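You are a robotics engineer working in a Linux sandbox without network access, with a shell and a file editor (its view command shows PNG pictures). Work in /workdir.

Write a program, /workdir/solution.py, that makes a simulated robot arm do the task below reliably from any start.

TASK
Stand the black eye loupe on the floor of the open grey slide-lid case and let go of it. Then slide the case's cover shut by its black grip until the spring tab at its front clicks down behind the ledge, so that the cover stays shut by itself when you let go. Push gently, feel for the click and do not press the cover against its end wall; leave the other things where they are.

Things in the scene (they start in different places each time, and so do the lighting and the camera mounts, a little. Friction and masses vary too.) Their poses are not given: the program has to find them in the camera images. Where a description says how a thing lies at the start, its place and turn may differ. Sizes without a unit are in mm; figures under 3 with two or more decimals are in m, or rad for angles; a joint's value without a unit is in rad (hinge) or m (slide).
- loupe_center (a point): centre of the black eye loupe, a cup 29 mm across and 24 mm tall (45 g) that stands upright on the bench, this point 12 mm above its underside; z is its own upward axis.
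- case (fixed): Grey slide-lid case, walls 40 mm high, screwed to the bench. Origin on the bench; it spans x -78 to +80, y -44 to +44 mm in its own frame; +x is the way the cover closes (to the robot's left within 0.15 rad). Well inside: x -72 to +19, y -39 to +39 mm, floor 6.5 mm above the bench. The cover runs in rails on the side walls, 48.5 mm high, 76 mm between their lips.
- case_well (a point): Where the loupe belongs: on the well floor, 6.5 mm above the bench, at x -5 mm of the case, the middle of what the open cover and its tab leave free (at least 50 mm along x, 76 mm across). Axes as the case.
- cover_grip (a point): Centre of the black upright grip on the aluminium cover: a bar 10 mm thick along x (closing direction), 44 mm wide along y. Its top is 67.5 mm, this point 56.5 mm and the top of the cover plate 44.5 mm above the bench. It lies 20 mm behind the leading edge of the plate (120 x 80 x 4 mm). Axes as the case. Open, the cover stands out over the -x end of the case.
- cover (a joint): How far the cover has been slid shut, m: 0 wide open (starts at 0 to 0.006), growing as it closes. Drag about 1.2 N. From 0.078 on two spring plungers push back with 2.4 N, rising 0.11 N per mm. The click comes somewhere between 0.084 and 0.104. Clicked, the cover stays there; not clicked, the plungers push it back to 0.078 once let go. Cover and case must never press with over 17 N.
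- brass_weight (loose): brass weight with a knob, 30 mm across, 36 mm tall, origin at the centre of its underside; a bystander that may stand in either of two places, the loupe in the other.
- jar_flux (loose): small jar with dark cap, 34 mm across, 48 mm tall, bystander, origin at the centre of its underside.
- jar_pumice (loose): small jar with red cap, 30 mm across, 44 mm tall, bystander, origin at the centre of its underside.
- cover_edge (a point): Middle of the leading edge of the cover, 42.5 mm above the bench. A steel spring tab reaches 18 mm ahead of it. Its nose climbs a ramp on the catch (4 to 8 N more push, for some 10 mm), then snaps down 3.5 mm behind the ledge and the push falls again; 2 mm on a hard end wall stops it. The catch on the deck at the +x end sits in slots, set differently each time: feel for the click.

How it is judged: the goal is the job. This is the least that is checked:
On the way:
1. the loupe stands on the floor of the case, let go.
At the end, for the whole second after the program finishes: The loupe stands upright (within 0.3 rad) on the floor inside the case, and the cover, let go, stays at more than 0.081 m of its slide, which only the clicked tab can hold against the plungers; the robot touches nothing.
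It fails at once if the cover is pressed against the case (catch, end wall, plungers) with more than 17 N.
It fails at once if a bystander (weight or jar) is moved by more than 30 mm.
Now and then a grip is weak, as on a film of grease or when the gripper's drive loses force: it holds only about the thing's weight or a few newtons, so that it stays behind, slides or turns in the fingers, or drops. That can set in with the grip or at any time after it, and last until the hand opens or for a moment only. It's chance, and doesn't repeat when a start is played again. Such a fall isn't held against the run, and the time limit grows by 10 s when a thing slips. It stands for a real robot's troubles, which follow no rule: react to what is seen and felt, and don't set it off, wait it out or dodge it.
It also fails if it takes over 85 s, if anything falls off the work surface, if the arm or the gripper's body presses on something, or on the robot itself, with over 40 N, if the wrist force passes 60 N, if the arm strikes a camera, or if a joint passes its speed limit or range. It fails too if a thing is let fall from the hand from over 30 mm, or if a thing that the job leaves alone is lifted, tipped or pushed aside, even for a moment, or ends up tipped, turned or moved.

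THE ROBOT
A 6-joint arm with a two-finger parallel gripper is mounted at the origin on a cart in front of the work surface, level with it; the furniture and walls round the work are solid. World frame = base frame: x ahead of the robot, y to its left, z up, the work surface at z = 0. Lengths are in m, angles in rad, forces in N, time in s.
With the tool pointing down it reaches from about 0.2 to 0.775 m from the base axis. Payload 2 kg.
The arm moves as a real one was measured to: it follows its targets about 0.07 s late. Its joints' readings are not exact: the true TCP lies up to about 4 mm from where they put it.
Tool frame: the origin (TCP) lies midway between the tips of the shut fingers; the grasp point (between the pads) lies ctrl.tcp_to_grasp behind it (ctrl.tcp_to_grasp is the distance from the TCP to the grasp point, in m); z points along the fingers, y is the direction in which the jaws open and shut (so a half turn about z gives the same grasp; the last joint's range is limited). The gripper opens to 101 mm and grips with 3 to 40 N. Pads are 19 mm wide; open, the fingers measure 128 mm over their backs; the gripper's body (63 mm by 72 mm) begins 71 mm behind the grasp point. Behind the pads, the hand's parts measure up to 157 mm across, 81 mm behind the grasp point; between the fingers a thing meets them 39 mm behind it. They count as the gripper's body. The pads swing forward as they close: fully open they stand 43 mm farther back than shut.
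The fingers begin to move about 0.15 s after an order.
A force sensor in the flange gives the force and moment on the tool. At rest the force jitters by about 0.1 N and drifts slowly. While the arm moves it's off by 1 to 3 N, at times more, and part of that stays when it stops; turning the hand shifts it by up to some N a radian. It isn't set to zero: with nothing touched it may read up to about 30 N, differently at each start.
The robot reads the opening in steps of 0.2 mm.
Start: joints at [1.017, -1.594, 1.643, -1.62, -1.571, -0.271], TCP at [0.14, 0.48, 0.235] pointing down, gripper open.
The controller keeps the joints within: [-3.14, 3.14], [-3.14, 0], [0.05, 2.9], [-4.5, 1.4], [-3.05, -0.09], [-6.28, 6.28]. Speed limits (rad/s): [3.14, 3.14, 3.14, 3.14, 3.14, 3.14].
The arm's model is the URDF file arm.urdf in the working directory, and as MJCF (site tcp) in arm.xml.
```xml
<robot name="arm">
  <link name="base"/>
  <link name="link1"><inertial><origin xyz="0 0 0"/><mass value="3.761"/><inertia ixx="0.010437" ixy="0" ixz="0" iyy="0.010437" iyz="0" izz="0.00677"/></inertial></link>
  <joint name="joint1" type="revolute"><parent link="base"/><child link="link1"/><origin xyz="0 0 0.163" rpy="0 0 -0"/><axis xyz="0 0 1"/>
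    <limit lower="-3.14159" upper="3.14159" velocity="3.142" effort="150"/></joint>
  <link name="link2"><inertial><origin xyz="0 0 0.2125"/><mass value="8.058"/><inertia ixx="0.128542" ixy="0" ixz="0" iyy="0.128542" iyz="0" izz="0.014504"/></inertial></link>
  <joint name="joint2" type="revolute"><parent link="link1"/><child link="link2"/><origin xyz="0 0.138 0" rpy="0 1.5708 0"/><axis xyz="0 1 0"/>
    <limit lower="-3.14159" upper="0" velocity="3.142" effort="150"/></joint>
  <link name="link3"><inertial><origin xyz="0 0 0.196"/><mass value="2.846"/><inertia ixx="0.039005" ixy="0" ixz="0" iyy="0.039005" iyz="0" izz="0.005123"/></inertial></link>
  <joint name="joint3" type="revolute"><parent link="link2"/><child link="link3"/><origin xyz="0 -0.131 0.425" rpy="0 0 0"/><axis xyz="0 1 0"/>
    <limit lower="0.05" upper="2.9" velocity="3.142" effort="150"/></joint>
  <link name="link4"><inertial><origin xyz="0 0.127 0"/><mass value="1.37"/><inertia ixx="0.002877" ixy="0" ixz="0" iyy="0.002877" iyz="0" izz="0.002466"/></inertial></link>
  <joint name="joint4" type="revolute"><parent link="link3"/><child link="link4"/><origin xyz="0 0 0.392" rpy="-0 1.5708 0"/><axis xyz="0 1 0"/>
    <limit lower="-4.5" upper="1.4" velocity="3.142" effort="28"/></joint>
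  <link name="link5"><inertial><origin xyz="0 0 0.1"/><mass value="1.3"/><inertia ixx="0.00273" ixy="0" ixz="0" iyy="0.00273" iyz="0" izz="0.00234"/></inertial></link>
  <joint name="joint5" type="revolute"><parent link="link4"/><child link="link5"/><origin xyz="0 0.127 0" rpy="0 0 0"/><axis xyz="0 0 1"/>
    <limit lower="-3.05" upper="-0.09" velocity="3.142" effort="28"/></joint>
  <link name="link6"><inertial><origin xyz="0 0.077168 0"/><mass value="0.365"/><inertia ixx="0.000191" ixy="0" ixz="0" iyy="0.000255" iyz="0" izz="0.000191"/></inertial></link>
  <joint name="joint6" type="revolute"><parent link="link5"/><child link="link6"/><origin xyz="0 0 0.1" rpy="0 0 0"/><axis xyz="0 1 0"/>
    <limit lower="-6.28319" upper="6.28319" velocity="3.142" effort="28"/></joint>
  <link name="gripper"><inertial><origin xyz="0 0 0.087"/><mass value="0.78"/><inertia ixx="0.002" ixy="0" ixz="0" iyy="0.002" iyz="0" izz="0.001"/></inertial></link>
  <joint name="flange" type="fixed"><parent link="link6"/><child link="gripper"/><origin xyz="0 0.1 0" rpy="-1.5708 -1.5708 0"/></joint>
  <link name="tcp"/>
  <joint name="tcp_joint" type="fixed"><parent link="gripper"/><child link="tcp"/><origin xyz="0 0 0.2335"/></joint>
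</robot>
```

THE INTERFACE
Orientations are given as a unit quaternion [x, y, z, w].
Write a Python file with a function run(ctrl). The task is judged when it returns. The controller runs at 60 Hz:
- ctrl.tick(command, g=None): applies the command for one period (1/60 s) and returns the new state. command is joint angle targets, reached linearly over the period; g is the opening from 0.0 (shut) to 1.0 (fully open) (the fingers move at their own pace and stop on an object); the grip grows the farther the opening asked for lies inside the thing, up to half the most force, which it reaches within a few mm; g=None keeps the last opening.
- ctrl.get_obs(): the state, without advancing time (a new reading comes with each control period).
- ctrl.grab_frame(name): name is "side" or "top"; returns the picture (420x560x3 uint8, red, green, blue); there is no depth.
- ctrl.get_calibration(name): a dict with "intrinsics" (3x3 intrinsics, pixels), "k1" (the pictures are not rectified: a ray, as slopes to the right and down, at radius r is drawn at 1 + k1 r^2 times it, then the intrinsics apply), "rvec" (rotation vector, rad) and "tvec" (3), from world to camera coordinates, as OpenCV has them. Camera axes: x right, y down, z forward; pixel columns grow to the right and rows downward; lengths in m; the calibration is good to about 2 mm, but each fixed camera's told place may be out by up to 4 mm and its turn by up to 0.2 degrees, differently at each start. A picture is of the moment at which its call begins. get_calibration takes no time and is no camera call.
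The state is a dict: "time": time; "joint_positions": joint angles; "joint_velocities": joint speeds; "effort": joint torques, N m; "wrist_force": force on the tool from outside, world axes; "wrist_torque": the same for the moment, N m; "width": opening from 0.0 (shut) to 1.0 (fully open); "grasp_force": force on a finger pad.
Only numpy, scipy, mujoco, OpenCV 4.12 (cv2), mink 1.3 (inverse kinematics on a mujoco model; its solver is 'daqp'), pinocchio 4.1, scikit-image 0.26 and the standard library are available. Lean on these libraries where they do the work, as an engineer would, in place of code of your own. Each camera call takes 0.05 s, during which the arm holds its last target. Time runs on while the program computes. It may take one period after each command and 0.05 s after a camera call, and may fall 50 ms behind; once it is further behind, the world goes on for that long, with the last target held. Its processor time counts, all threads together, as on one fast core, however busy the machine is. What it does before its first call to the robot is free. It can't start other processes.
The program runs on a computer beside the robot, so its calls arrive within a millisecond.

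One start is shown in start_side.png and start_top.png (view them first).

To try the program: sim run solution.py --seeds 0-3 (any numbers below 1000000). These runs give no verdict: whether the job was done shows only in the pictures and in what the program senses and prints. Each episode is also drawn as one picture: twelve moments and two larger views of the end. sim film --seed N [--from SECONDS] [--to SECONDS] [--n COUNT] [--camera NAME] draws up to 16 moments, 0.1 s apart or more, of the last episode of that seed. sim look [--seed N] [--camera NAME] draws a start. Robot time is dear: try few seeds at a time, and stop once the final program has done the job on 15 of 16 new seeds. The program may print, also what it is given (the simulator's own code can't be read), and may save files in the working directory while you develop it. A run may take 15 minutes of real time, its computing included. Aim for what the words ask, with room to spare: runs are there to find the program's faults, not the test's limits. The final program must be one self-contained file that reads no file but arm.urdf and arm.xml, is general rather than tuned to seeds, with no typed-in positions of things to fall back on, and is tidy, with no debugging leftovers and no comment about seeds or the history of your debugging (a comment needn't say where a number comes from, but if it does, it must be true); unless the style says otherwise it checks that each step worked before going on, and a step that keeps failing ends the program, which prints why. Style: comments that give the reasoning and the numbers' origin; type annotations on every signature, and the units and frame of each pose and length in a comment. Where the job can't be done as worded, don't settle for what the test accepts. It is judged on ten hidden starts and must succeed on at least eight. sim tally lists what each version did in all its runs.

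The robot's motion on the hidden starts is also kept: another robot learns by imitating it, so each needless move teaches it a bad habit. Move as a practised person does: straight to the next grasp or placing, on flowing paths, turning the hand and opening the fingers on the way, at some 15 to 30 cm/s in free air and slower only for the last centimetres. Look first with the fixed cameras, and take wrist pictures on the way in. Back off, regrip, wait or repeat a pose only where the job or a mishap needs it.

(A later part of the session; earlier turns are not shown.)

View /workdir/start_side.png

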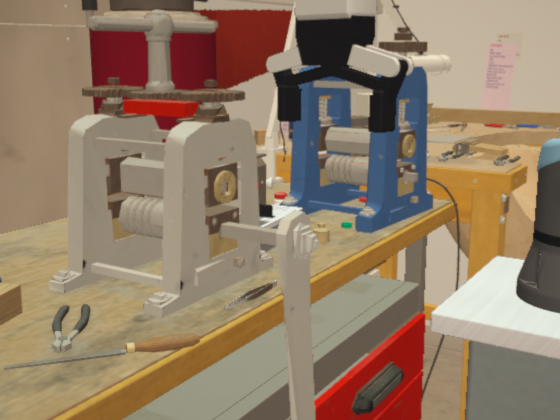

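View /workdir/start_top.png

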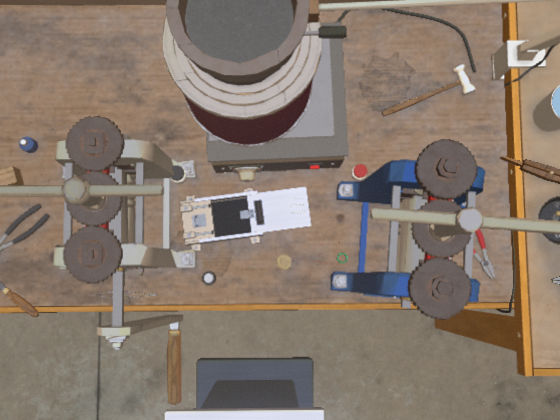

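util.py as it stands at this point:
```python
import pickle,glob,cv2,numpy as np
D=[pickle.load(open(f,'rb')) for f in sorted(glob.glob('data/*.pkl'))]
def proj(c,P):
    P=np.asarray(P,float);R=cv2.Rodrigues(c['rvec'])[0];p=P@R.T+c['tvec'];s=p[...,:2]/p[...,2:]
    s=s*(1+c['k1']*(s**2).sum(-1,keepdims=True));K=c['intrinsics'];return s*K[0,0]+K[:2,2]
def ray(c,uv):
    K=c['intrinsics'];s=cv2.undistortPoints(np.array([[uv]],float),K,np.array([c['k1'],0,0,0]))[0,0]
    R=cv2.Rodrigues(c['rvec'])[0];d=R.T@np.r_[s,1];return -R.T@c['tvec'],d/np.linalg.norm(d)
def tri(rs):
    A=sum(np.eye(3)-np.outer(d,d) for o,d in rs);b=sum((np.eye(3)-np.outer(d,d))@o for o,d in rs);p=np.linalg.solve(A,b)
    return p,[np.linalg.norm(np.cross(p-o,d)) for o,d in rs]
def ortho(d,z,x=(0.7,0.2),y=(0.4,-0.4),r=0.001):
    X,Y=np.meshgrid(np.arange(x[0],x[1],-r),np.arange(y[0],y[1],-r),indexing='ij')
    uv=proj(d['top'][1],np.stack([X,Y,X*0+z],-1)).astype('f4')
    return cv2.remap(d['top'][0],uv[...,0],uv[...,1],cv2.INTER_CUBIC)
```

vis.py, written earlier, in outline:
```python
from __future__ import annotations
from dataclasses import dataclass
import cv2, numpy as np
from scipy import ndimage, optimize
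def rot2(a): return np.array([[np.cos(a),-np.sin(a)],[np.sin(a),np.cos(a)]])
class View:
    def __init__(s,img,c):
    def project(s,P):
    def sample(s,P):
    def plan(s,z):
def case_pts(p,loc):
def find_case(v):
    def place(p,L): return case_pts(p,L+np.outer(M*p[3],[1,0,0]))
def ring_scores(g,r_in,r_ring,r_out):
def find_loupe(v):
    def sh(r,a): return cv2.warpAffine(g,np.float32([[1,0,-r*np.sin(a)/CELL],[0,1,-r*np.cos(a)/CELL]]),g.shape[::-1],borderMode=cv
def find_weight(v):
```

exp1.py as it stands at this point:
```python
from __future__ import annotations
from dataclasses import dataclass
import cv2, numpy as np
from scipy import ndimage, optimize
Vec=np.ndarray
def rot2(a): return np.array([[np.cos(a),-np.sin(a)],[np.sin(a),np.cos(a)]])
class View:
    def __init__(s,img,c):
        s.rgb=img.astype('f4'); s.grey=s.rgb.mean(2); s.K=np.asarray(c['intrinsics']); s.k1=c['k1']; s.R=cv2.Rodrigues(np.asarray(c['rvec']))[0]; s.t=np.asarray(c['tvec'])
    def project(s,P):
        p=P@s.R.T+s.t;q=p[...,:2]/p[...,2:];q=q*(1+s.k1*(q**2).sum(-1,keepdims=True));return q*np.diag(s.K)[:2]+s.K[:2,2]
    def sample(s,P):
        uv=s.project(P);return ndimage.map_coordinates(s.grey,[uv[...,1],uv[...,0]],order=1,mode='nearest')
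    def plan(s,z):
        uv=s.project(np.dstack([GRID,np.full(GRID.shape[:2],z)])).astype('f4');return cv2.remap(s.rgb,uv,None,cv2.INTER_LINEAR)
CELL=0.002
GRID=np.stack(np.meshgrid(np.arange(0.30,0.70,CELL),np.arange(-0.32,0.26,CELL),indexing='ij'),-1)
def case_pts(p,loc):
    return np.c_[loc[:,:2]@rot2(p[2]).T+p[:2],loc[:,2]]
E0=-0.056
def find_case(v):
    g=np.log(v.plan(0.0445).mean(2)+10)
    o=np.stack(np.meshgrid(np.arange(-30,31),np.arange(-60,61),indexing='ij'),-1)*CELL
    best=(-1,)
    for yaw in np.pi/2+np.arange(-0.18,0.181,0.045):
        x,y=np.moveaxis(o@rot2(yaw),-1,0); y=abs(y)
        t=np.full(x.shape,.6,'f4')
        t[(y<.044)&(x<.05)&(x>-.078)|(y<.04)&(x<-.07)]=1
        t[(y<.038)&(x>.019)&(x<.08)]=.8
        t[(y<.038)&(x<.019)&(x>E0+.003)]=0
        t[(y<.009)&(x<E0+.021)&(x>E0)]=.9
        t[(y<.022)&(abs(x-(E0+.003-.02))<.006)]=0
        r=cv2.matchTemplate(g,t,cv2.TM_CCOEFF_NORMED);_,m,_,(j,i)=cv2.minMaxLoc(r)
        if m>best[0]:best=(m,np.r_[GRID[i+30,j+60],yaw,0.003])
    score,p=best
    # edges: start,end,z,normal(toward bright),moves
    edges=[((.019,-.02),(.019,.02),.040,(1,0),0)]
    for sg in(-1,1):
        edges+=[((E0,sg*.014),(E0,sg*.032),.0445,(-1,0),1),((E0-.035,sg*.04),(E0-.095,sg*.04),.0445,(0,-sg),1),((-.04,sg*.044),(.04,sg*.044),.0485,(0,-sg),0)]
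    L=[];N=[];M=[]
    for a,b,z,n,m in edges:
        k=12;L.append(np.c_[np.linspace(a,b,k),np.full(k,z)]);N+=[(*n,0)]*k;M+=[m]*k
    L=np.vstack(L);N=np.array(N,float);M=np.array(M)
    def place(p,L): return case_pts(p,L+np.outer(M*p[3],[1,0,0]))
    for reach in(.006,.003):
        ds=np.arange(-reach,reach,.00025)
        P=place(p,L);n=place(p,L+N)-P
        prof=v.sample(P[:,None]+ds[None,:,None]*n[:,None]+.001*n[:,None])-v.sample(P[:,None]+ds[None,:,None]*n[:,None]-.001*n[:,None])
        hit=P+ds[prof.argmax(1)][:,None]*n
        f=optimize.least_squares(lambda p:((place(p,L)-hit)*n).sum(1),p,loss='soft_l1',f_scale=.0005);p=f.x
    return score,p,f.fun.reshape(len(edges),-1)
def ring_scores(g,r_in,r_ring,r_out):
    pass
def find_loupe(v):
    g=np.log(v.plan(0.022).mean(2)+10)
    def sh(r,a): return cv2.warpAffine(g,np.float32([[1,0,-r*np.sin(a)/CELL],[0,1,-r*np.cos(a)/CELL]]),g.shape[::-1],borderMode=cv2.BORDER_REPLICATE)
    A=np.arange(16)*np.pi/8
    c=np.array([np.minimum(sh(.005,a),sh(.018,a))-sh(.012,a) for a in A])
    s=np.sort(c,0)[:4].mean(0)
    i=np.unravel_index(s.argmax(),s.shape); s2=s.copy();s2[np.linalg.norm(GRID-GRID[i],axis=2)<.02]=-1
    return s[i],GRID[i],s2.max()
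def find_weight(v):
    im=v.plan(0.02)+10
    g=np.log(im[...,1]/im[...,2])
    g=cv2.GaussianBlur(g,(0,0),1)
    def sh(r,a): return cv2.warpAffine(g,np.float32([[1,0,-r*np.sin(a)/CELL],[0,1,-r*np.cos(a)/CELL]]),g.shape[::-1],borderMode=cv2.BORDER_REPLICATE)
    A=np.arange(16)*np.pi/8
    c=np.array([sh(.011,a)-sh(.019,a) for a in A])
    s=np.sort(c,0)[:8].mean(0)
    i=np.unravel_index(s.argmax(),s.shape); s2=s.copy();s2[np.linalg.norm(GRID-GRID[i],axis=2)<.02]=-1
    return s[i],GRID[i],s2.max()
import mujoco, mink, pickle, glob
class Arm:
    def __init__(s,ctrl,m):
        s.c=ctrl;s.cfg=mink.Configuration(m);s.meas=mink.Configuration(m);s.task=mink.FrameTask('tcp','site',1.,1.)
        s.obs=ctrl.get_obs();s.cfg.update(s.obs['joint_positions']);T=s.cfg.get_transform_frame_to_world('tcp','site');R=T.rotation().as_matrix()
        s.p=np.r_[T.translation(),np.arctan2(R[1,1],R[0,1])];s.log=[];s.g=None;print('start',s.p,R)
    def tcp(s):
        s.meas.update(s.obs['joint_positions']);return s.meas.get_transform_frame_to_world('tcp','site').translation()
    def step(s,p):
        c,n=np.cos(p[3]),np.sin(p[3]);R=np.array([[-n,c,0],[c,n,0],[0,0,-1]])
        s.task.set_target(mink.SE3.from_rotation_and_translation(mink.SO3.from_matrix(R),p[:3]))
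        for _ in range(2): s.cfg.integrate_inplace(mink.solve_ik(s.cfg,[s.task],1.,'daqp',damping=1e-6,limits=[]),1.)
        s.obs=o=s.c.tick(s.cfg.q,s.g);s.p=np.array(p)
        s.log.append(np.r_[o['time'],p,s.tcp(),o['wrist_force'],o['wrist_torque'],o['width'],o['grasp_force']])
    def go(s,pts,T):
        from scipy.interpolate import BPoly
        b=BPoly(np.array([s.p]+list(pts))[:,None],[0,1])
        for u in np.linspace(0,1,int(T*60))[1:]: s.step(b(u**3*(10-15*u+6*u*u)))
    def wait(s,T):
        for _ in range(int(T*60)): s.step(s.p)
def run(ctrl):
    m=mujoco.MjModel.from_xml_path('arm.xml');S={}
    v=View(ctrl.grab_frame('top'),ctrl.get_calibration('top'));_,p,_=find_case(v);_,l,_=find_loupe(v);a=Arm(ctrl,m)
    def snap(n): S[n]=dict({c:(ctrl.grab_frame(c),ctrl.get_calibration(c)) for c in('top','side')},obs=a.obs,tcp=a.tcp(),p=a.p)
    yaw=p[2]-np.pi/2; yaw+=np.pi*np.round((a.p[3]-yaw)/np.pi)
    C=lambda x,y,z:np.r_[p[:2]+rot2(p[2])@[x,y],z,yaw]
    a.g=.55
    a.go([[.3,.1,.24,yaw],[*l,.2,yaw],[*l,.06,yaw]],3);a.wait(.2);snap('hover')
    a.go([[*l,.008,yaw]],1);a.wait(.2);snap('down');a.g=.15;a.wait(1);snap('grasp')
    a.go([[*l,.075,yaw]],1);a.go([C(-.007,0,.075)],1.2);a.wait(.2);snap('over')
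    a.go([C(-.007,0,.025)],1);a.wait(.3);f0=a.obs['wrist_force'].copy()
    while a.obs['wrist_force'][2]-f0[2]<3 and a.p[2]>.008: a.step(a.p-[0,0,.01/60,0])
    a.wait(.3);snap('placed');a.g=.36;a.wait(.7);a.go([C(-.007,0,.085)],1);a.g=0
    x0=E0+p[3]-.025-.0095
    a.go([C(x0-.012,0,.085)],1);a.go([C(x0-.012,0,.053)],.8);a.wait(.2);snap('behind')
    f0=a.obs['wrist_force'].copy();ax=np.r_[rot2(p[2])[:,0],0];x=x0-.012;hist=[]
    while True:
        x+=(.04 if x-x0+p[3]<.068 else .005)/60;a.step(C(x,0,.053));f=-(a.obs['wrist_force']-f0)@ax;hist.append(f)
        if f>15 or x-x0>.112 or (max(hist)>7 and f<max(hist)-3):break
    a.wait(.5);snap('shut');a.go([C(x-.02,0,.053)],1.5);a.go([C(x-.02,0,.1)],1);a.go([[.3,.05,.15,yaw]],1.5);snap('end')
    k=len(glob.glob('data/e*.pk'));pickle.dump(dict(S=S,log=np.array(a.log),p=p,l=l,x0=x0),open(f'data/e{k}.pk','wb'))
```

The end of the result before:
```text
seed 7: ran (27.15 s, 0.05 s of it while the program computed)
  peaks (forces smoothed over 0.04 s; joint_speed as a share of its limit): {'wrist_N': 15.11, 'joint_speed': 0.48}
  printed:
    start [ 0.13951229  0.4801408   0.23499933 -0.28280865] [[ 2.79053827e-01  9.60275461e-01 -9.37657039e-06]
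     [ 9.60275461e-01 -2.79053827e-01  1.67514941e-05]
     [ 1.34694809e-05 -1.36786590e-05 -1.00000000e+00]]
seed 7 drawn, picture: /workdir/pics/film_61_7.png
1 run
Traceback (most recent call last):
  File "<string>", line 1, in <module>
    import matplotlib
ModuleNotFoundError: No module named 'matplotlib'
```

```bash
cd /workdir; cat >> util.py <<'E'
def plot(series,fn,W=1600,H=330):
    out=[]
    for name,x,ys in series:
        im=np.full((H,W,3),255,'u1');ys=np.array(ys);lo,hi=ys.min(),ys.max()+1e-9
        for t in np.linspace(lo,hi,7):
            yy=int(H-20-(t-lo)/(hi-lo)*(H-40));cv2.line(im,(60,yy),(W,yy),(220,)*3);cv2.putText(im,'%.3g'%t,(0,yy),0,.45,(0,0,0))
        for t in np.linspace(x.min(),x.max(),15):
            xx=int(60+(t-x.min())/np.ptp(x)*(W-80));cv2.line(im,(xx,0),(xx,H),(220,)*3);cv2.putText(im,'%.4g'%t,(xx-10,H-4),0,.45,(0,0,0))
        for y,c in zip(ys,[(0,0,255),(0,150,0),(255,0,0),(0,0,0)]):
            cv2.polylines(im,[np.c_[60+(x-x.min())/np.ptp(x)*(W-80),H-20-(y-lo)/(hi-lo)*(H-40)].astype('i4')],False,c,1,cv2.LINE_AA)
        cv2.putText(im,name,(70,15),0,.6,(0,0,0));out.append(im)
    cv2.imwrite(fn,np.vstack(out))
E
python - <<'E'
from util import *
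e=pickle.load(open('data/e0.pk','rb'));L=e['log'];t=L[:,0];p=e['p'];ax=np.array([np.cos(p[2]),np.sin(p[2])])
s=(L[:,5:7]-p[:2])@ax-e['x0']+p[3];F=L[:,8:11]-L[0,8:11];m=(t>14.5)&(t<24)
plot([('F',t,F.T),('w',t,[L[:,14]*101,L[:,15]]),('err',t,(L[:,5:8]-L[:,1:4]).T.clip(-.003,.003)*1e3),('push',s[m]*1e3,[-F[m,:2]@ax,F[m,2]])],'p.png')
S=e['S'];T=[]
for n in['hover','grasp','over','behind']:
    d=S[n];print(n,d['tcp'],d['obs']['width']*101);r=[]
    for c in('top','side'):
        im=cv2.resize(d[c][0],None,fx=3,fy=3,interpolation=cv2.INTER_CUBIC);uv=(proj(d[c][1],d['tcp'])*3+1).astype(int);cv2.circle(im,tuple(uv),2,(0,255,0),-1)
        r.append(cv2.getRectSubPix(im,(480,700),(float(uv[0]),float(uv[1]+(100 if c=='top' else -200)))))
    T.append(np.vstack(r))
cv2.imwrite('m0.png',np.hstack(T)[...,::-1])
E
```

View /workdir/pics/film_61_7.png

View /workdir/p.png

View /workdir/m0.png

```text
hover [0.43399551 0.03399648 0.05999315] 55.53998015873017
grasp [0.43412443 0.03396652 0.00825692] 26.041567460317456
over [ 0.52178693 -0.00708775  0.0749609 ] 25.811111111111114
behind [ 0.51381858 -0.10214865  0.05298459] -0.0
```

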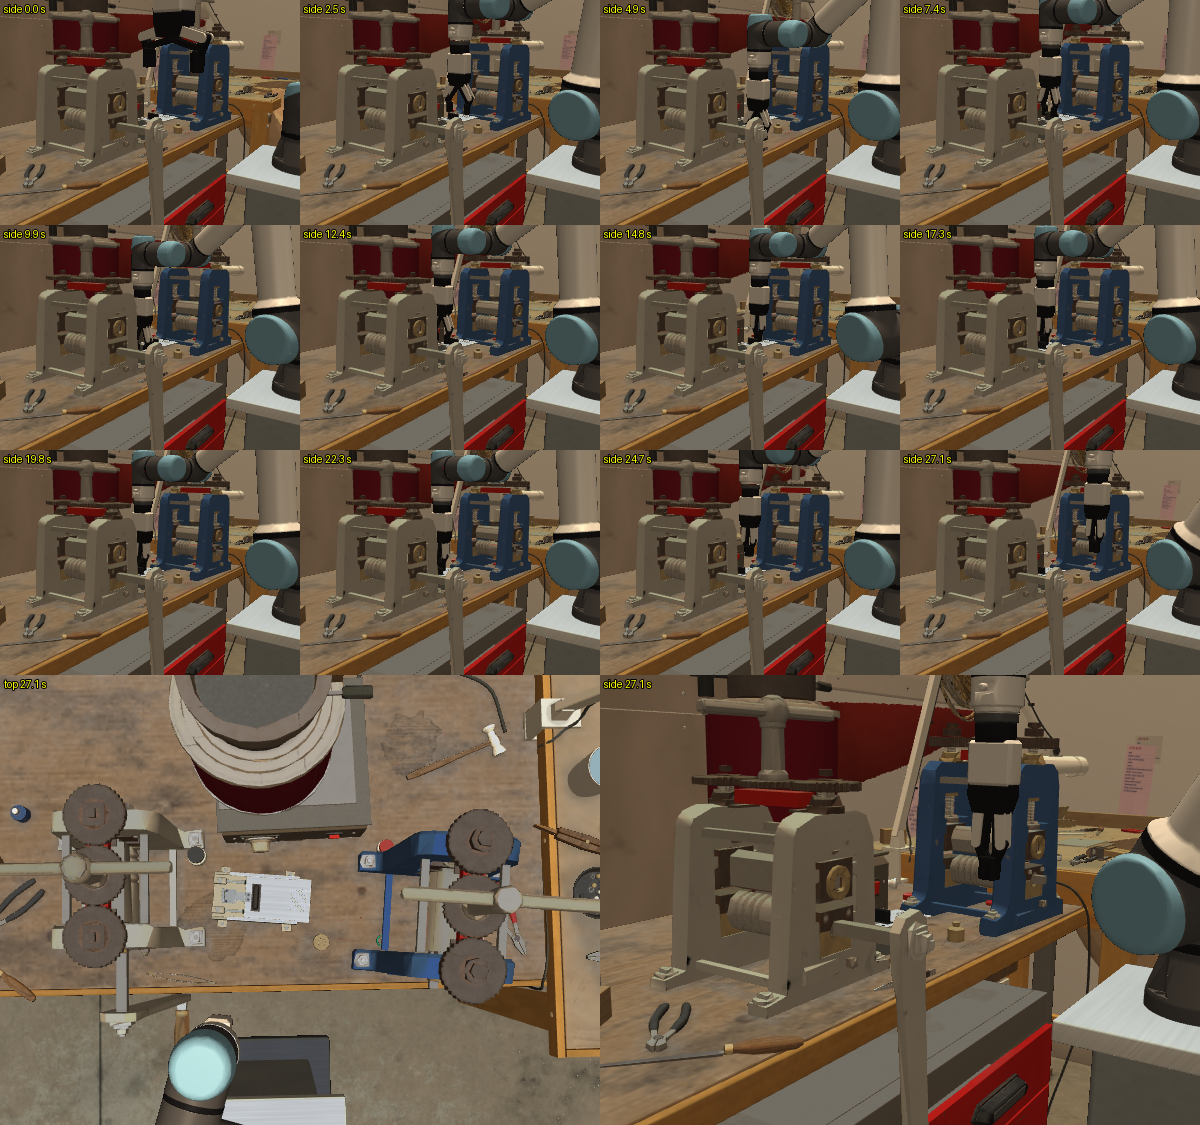

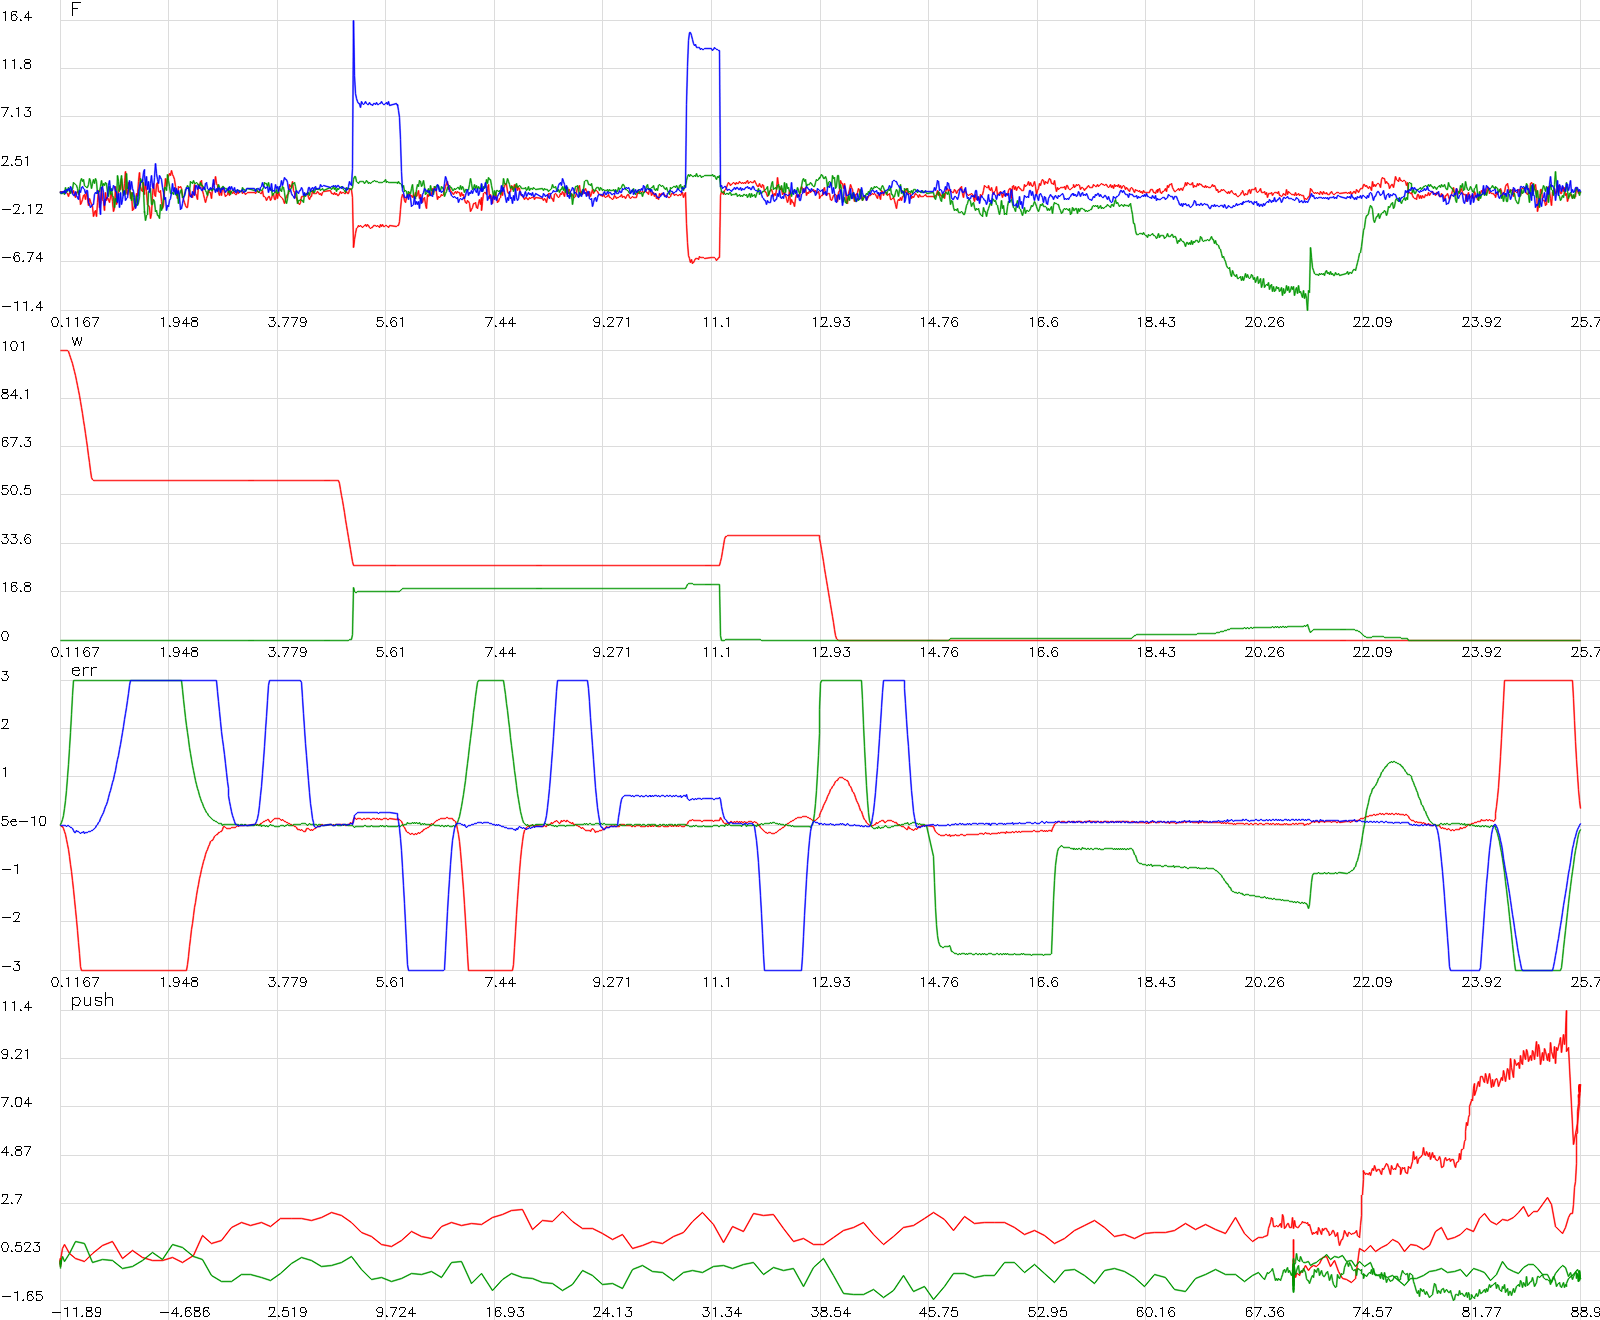

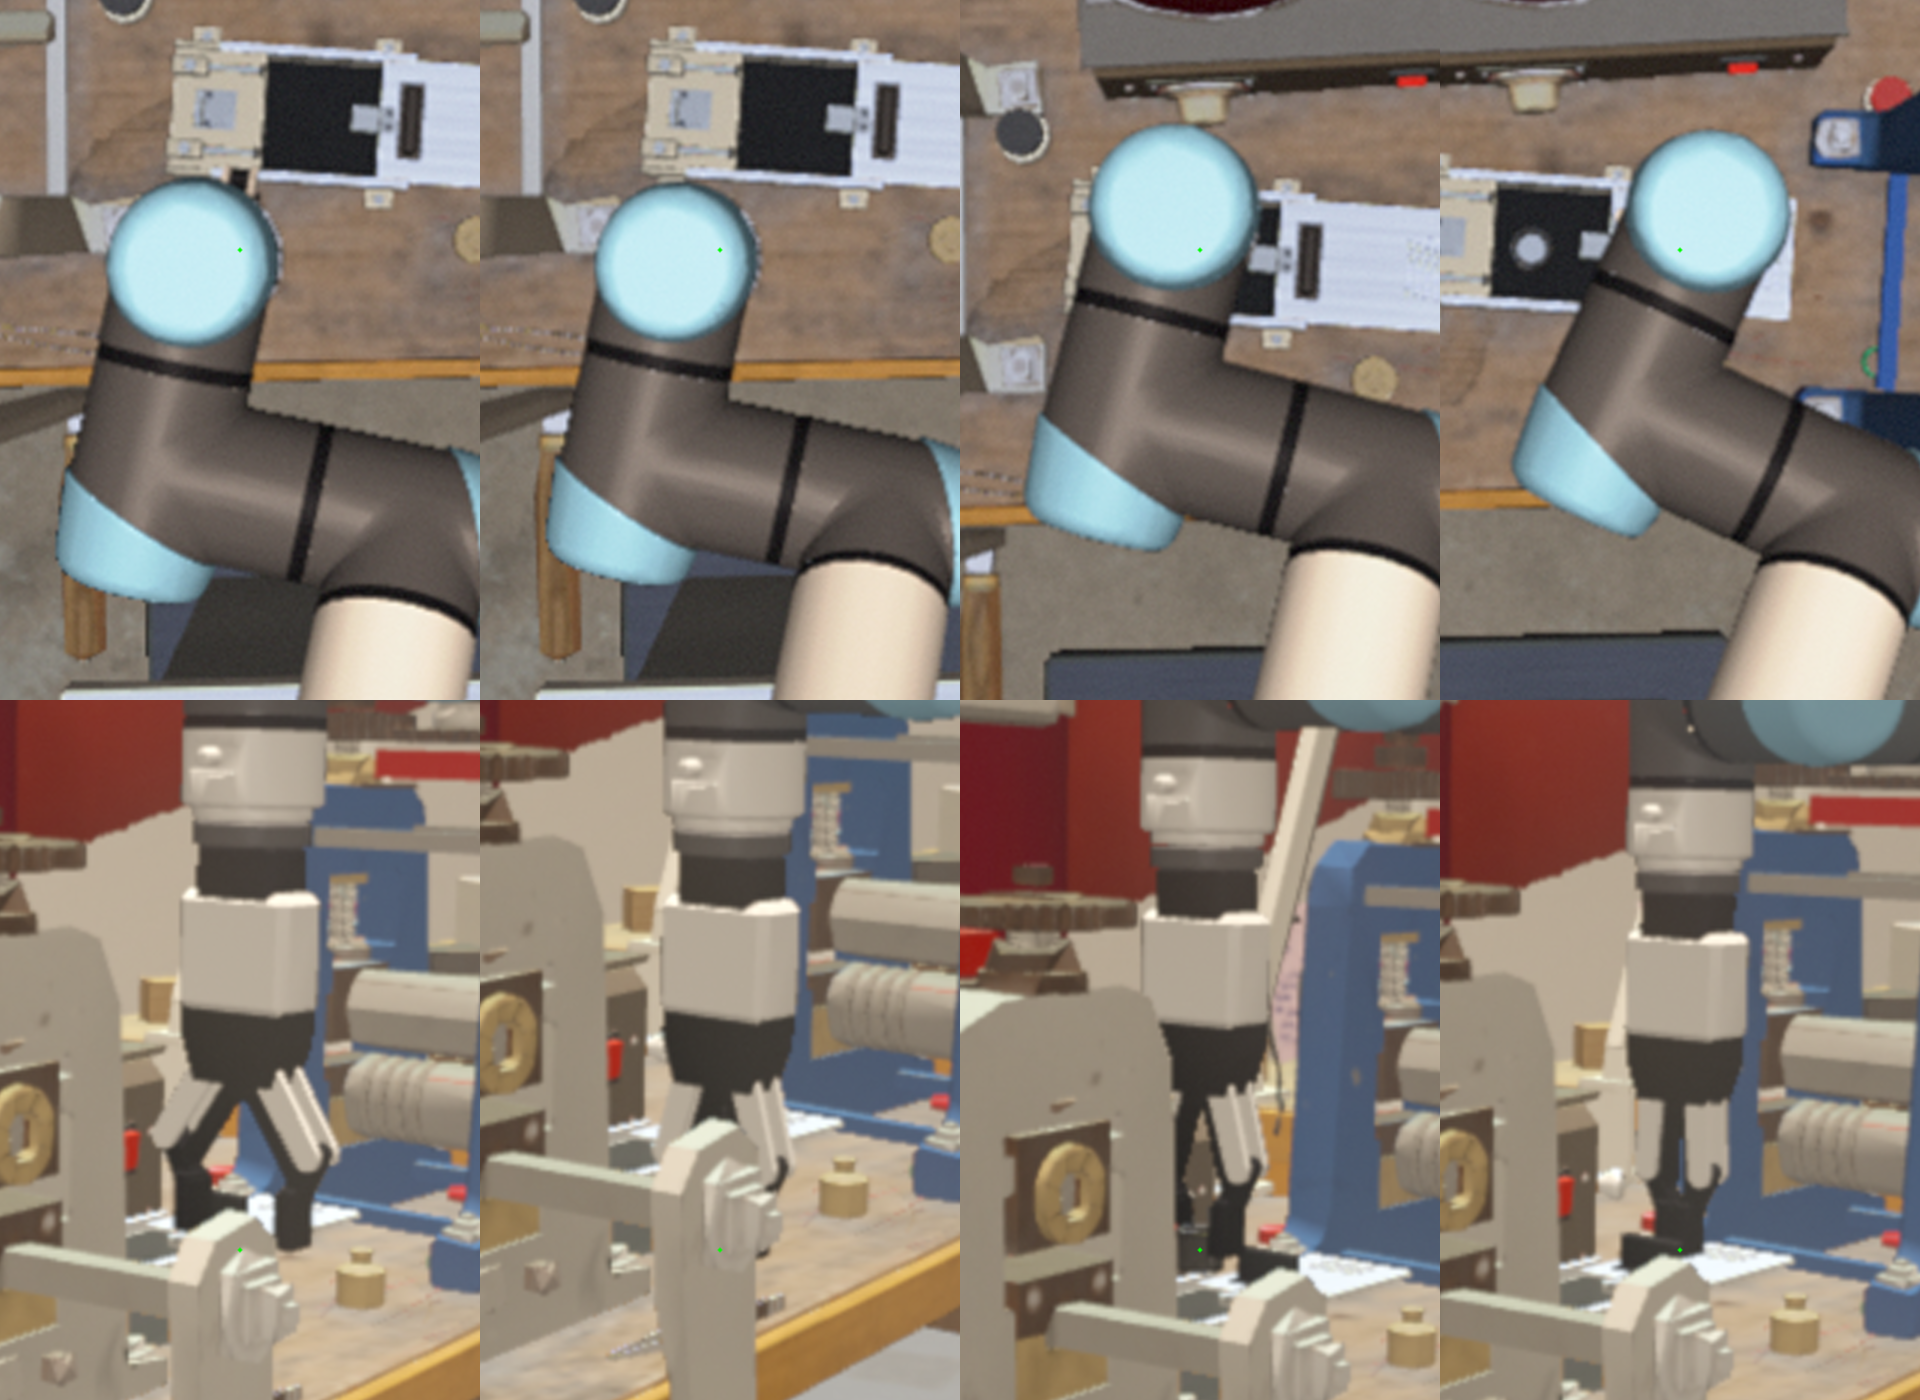

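```bash
cd /workdir; python - <<'E'
from util import *
from vis import *
np.set_printoptions(precision=2,suppress=True,linewidth=200)
e=pickle.load(open('data/e0.pk','rb'));L=e['log'];t=L[:,0];p=e['p'];ax=np.array([np.cos(p[2]),np.sin(p[2])])
s=(L[:,5:7]-p[:2])@ax-e['x0']+p[3];c=(L[:,1:3]-p[:2])@ax-e['x0']+p[3];F=L[:,8:11]-L[0,8:11];m=(t>20.9)&(t<21.5)
print(np.c_[t,c*1e3,s*1e3,-F[:,:2]@ax,F[:,2],L[:,15]][m])
T=[]
for n in('hover','end'):
  v=View(*e['S'][n]['top']);X,Y=np.meshgrid(np.arange(-.1,.1,.000125),np.arange(-.04,.04,.000125))
  uv=v.project(case_pts(p,np.c_[X.ravel(),Y.ravel(),X.ravel()*0+.0445])).reshape(*X.shape,2).astype('f4');im=cv2.remap(e['S'][n]['top'][0],uv,None,cv2.INTER_CUBIC)
  for x in range(-100,100,10):cv2.putText(im,'|%d'%x,((x+100)*8-2,20),0,.5,(255,0,0))
  T.append(im)
cv2.imwrite('m0.png',np.vstack(T)[...,::-1])
E
```

View /workdir/m0.png

```text
[[20.92 88.54 86.95  9.08 -0.77  4.63]
 [20.93 88.62 87.05  9.94 -0.93  4.67]
 [20.95 88.7  87.11  9.51 -0.81  4.75]
 [20.97 88.79 87.2   9.2  -0.6   4.6 ]
 [20.98 88.87 87.29  9.74 -0.7   4.84]
 [21.   88.95 87.36  9.   -0.83  4.65]
 [21.02 89.04 87.43  9.69 -1.06  4.82]
 [21.03 89.12 87.51  9.56 -0.96  4.77]
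 [21.05 89.2  87.61  9.91 -0.88  4.66]
 [21.07 89.29 87.69 10.13 -1.05  4.87]
 [21.08 89.37 87.76  9.46 -1.08  4.67]
 [21.1  89.45 87.85 10.28 -0.87  4.95]
 [21.12 89.54 87.92  9.83 -1.08  4.78]
 [21.13 89.62 88.01 10.33 -0.94  5.09]
 [21.15 89.7  88.05 11.39 -1.04  5.33]
 [21.17 89.79 88.07  9.5  -0.92  4.52]
 [21.18 89.87 88.23  9.69 -0.68  3.29]
 [21.2  89.95 88.54  5.32 -0.48  2.57]
 [21.22 89.95 88.78  6.29 -0.26  2.98]
 [21.23 89.95 88.91  7.25 -0.48  3.39]
 [21.25 89.95 88.95  7.53 -0.44  3.54]
 [21.27 89.95 88.95  7.84 -0.67  3.6 ]
 [21.28 89.95 88.96  7.99 -0.73  3.63]
 [21.3  89.95 88.96  7.93 -0.59  3.64]
 [21.32 89.95 88.96  7.94 -0.69  3.65]
 [21.33 89.95 88.97  8.04 -0.63  3.65]
 [21.35 89.95 88.95  7.86 -0.61  3.64]
 [21.37 89.95 88.95  7.93 -0.59  3.64]
 [21.38 89.95 88.96  7.87 -0.59  3.64]
 [21.4  89.95 88.96  7.93 -0.67  3.64]
 [21.42 89.95 88.96  7.85 -0.58  3.63]
 [21.43 89.95 88.98  8.02 -0.68  3.63]
 [21.45 89.95 88.97  7.68 -0.61  3.63]
 [21.47 89.95 88.96  7.71 -0.7   3.63]
 [21.48 89.95 88.97  7.53 -0.67  3.63]]
```

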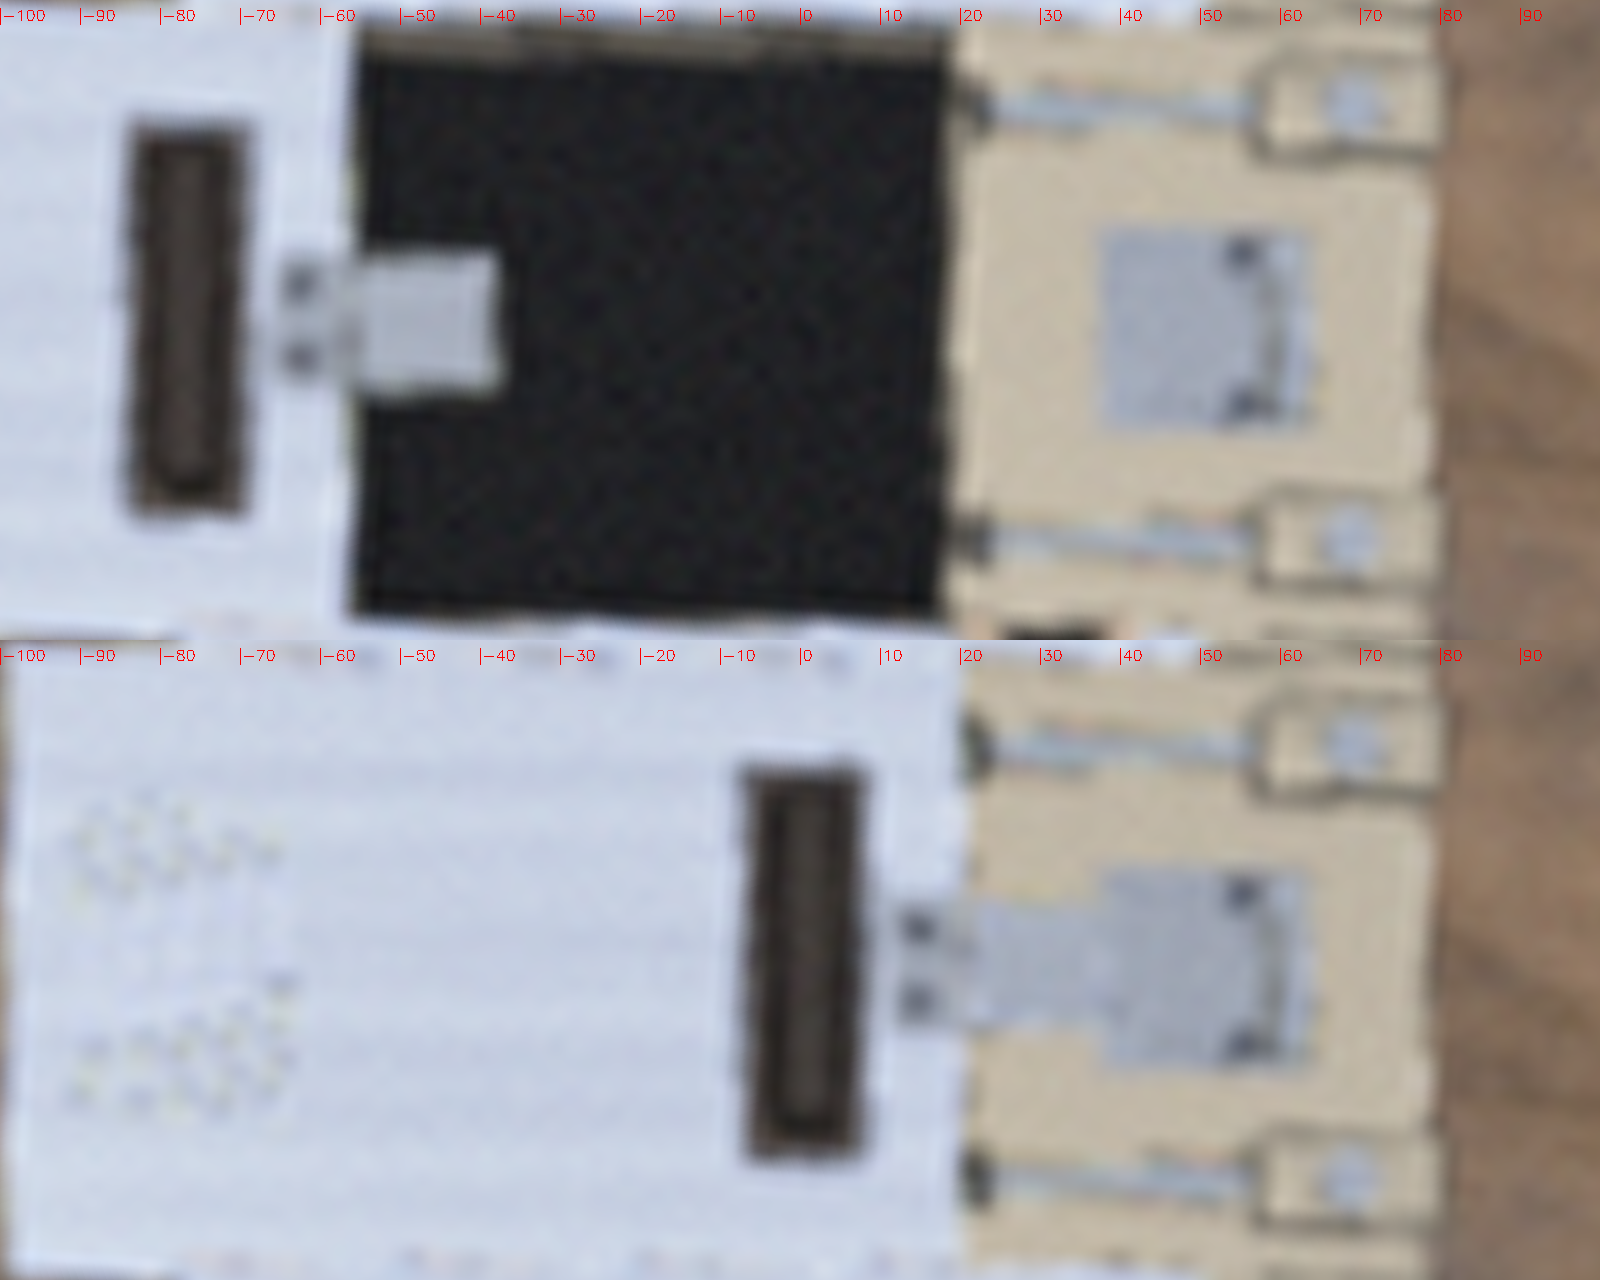

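```bash
cd /workdir; sed -i 's/if f>15 or x-x0>.112 or (max(hist)>7 and f<max(hist)-3):break/if f>14.5 or x-x0>.112:break/; s/a.wait(.5);snap(.shut.);/a.step(C(x-.001,0,.053));/' exp1.py; sim run exp1.py --seeds 6-8 | grep -v '\[';sim run exp1.py --seeds 36-36| grep -v '\['; python - <<'E'
from util import *
P=[]
for k in range(1,5):
  e=pickle.load(open(f'data/e{k}.pk','rb'));L=e['log'];t=L[:,0];p=e['p'];ax=np.array([np.cos(p[2]),np.sin(p[2])])
  s=(L[:,5:7]-p[:2])@ax-e['x0']+p[3];i=np.searchsorted(t,e['S']['behind']['obs']['time']);F=L[:,8:11]-L[i,8:11];m=(t>t[i])&(s>.066)&(L[:,3]<.054)
  P.append(('push',s[m]*1e3,[-F[m,:2]@ax,2*L[m,15]]))
  g=(L[:,14]<.3)&(L[:,14]>.2)&(L[:,15]>5);print(L[g,7].min(),np.median(L[g,14])*101)
plot(P,'p.png',H=380)
E
```

View /workdir/p.png

```text
seed 6: ran (26.26 s, 0.06 s of it while the program computed)
  peaks (forces smoothed over 0.04 s; joint_speed as a share of its limit): {'wrist_N': 13.96, 'joint_speed': 0.58}
  printed:
seed 7: ran (28.1 s, 0.05 s of it while the program computed)
  peaks (forces smoothed over 0.04 s; joint_speed as a share of its limit): {'wrist_N': 15.11, 'joint_speed': 0.48}
  printed:
seed 8: ran (27.23 s, 0.05 s of it while the program computed)
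  peaks (forces smoothed over 0.04 s; joint_speed as a share of its limit): {'wrist_N': 14.37, 'joint_speed': 0.62}
  printed:
seed 6 drawn, picture: /workdir/pics/film_64_6.png
seed 7 drawn, picture: /workdir/pics/film_64_7.png
seed 8 drawn, picture: /workdir/pics/film_64_8.png
3 run
seed 36: ran (25.94 s, 0.06 s of it while the program computed)
  peaks (forces smoothed over 0.04 s; joint_speed as a share of its limit): {'wrist_N': 15.58, 'joint_speed': 0.47}
  printed:
seed 36 drawn, picture: /workdir/pics/film_65_36.png
1 run
0.008079250680716854 25.811111111111114
0.008094260709545498 25.811111111111114
0.008072521455819465 25.811111111111114
0.008082380330565575 25.811111111111114
```

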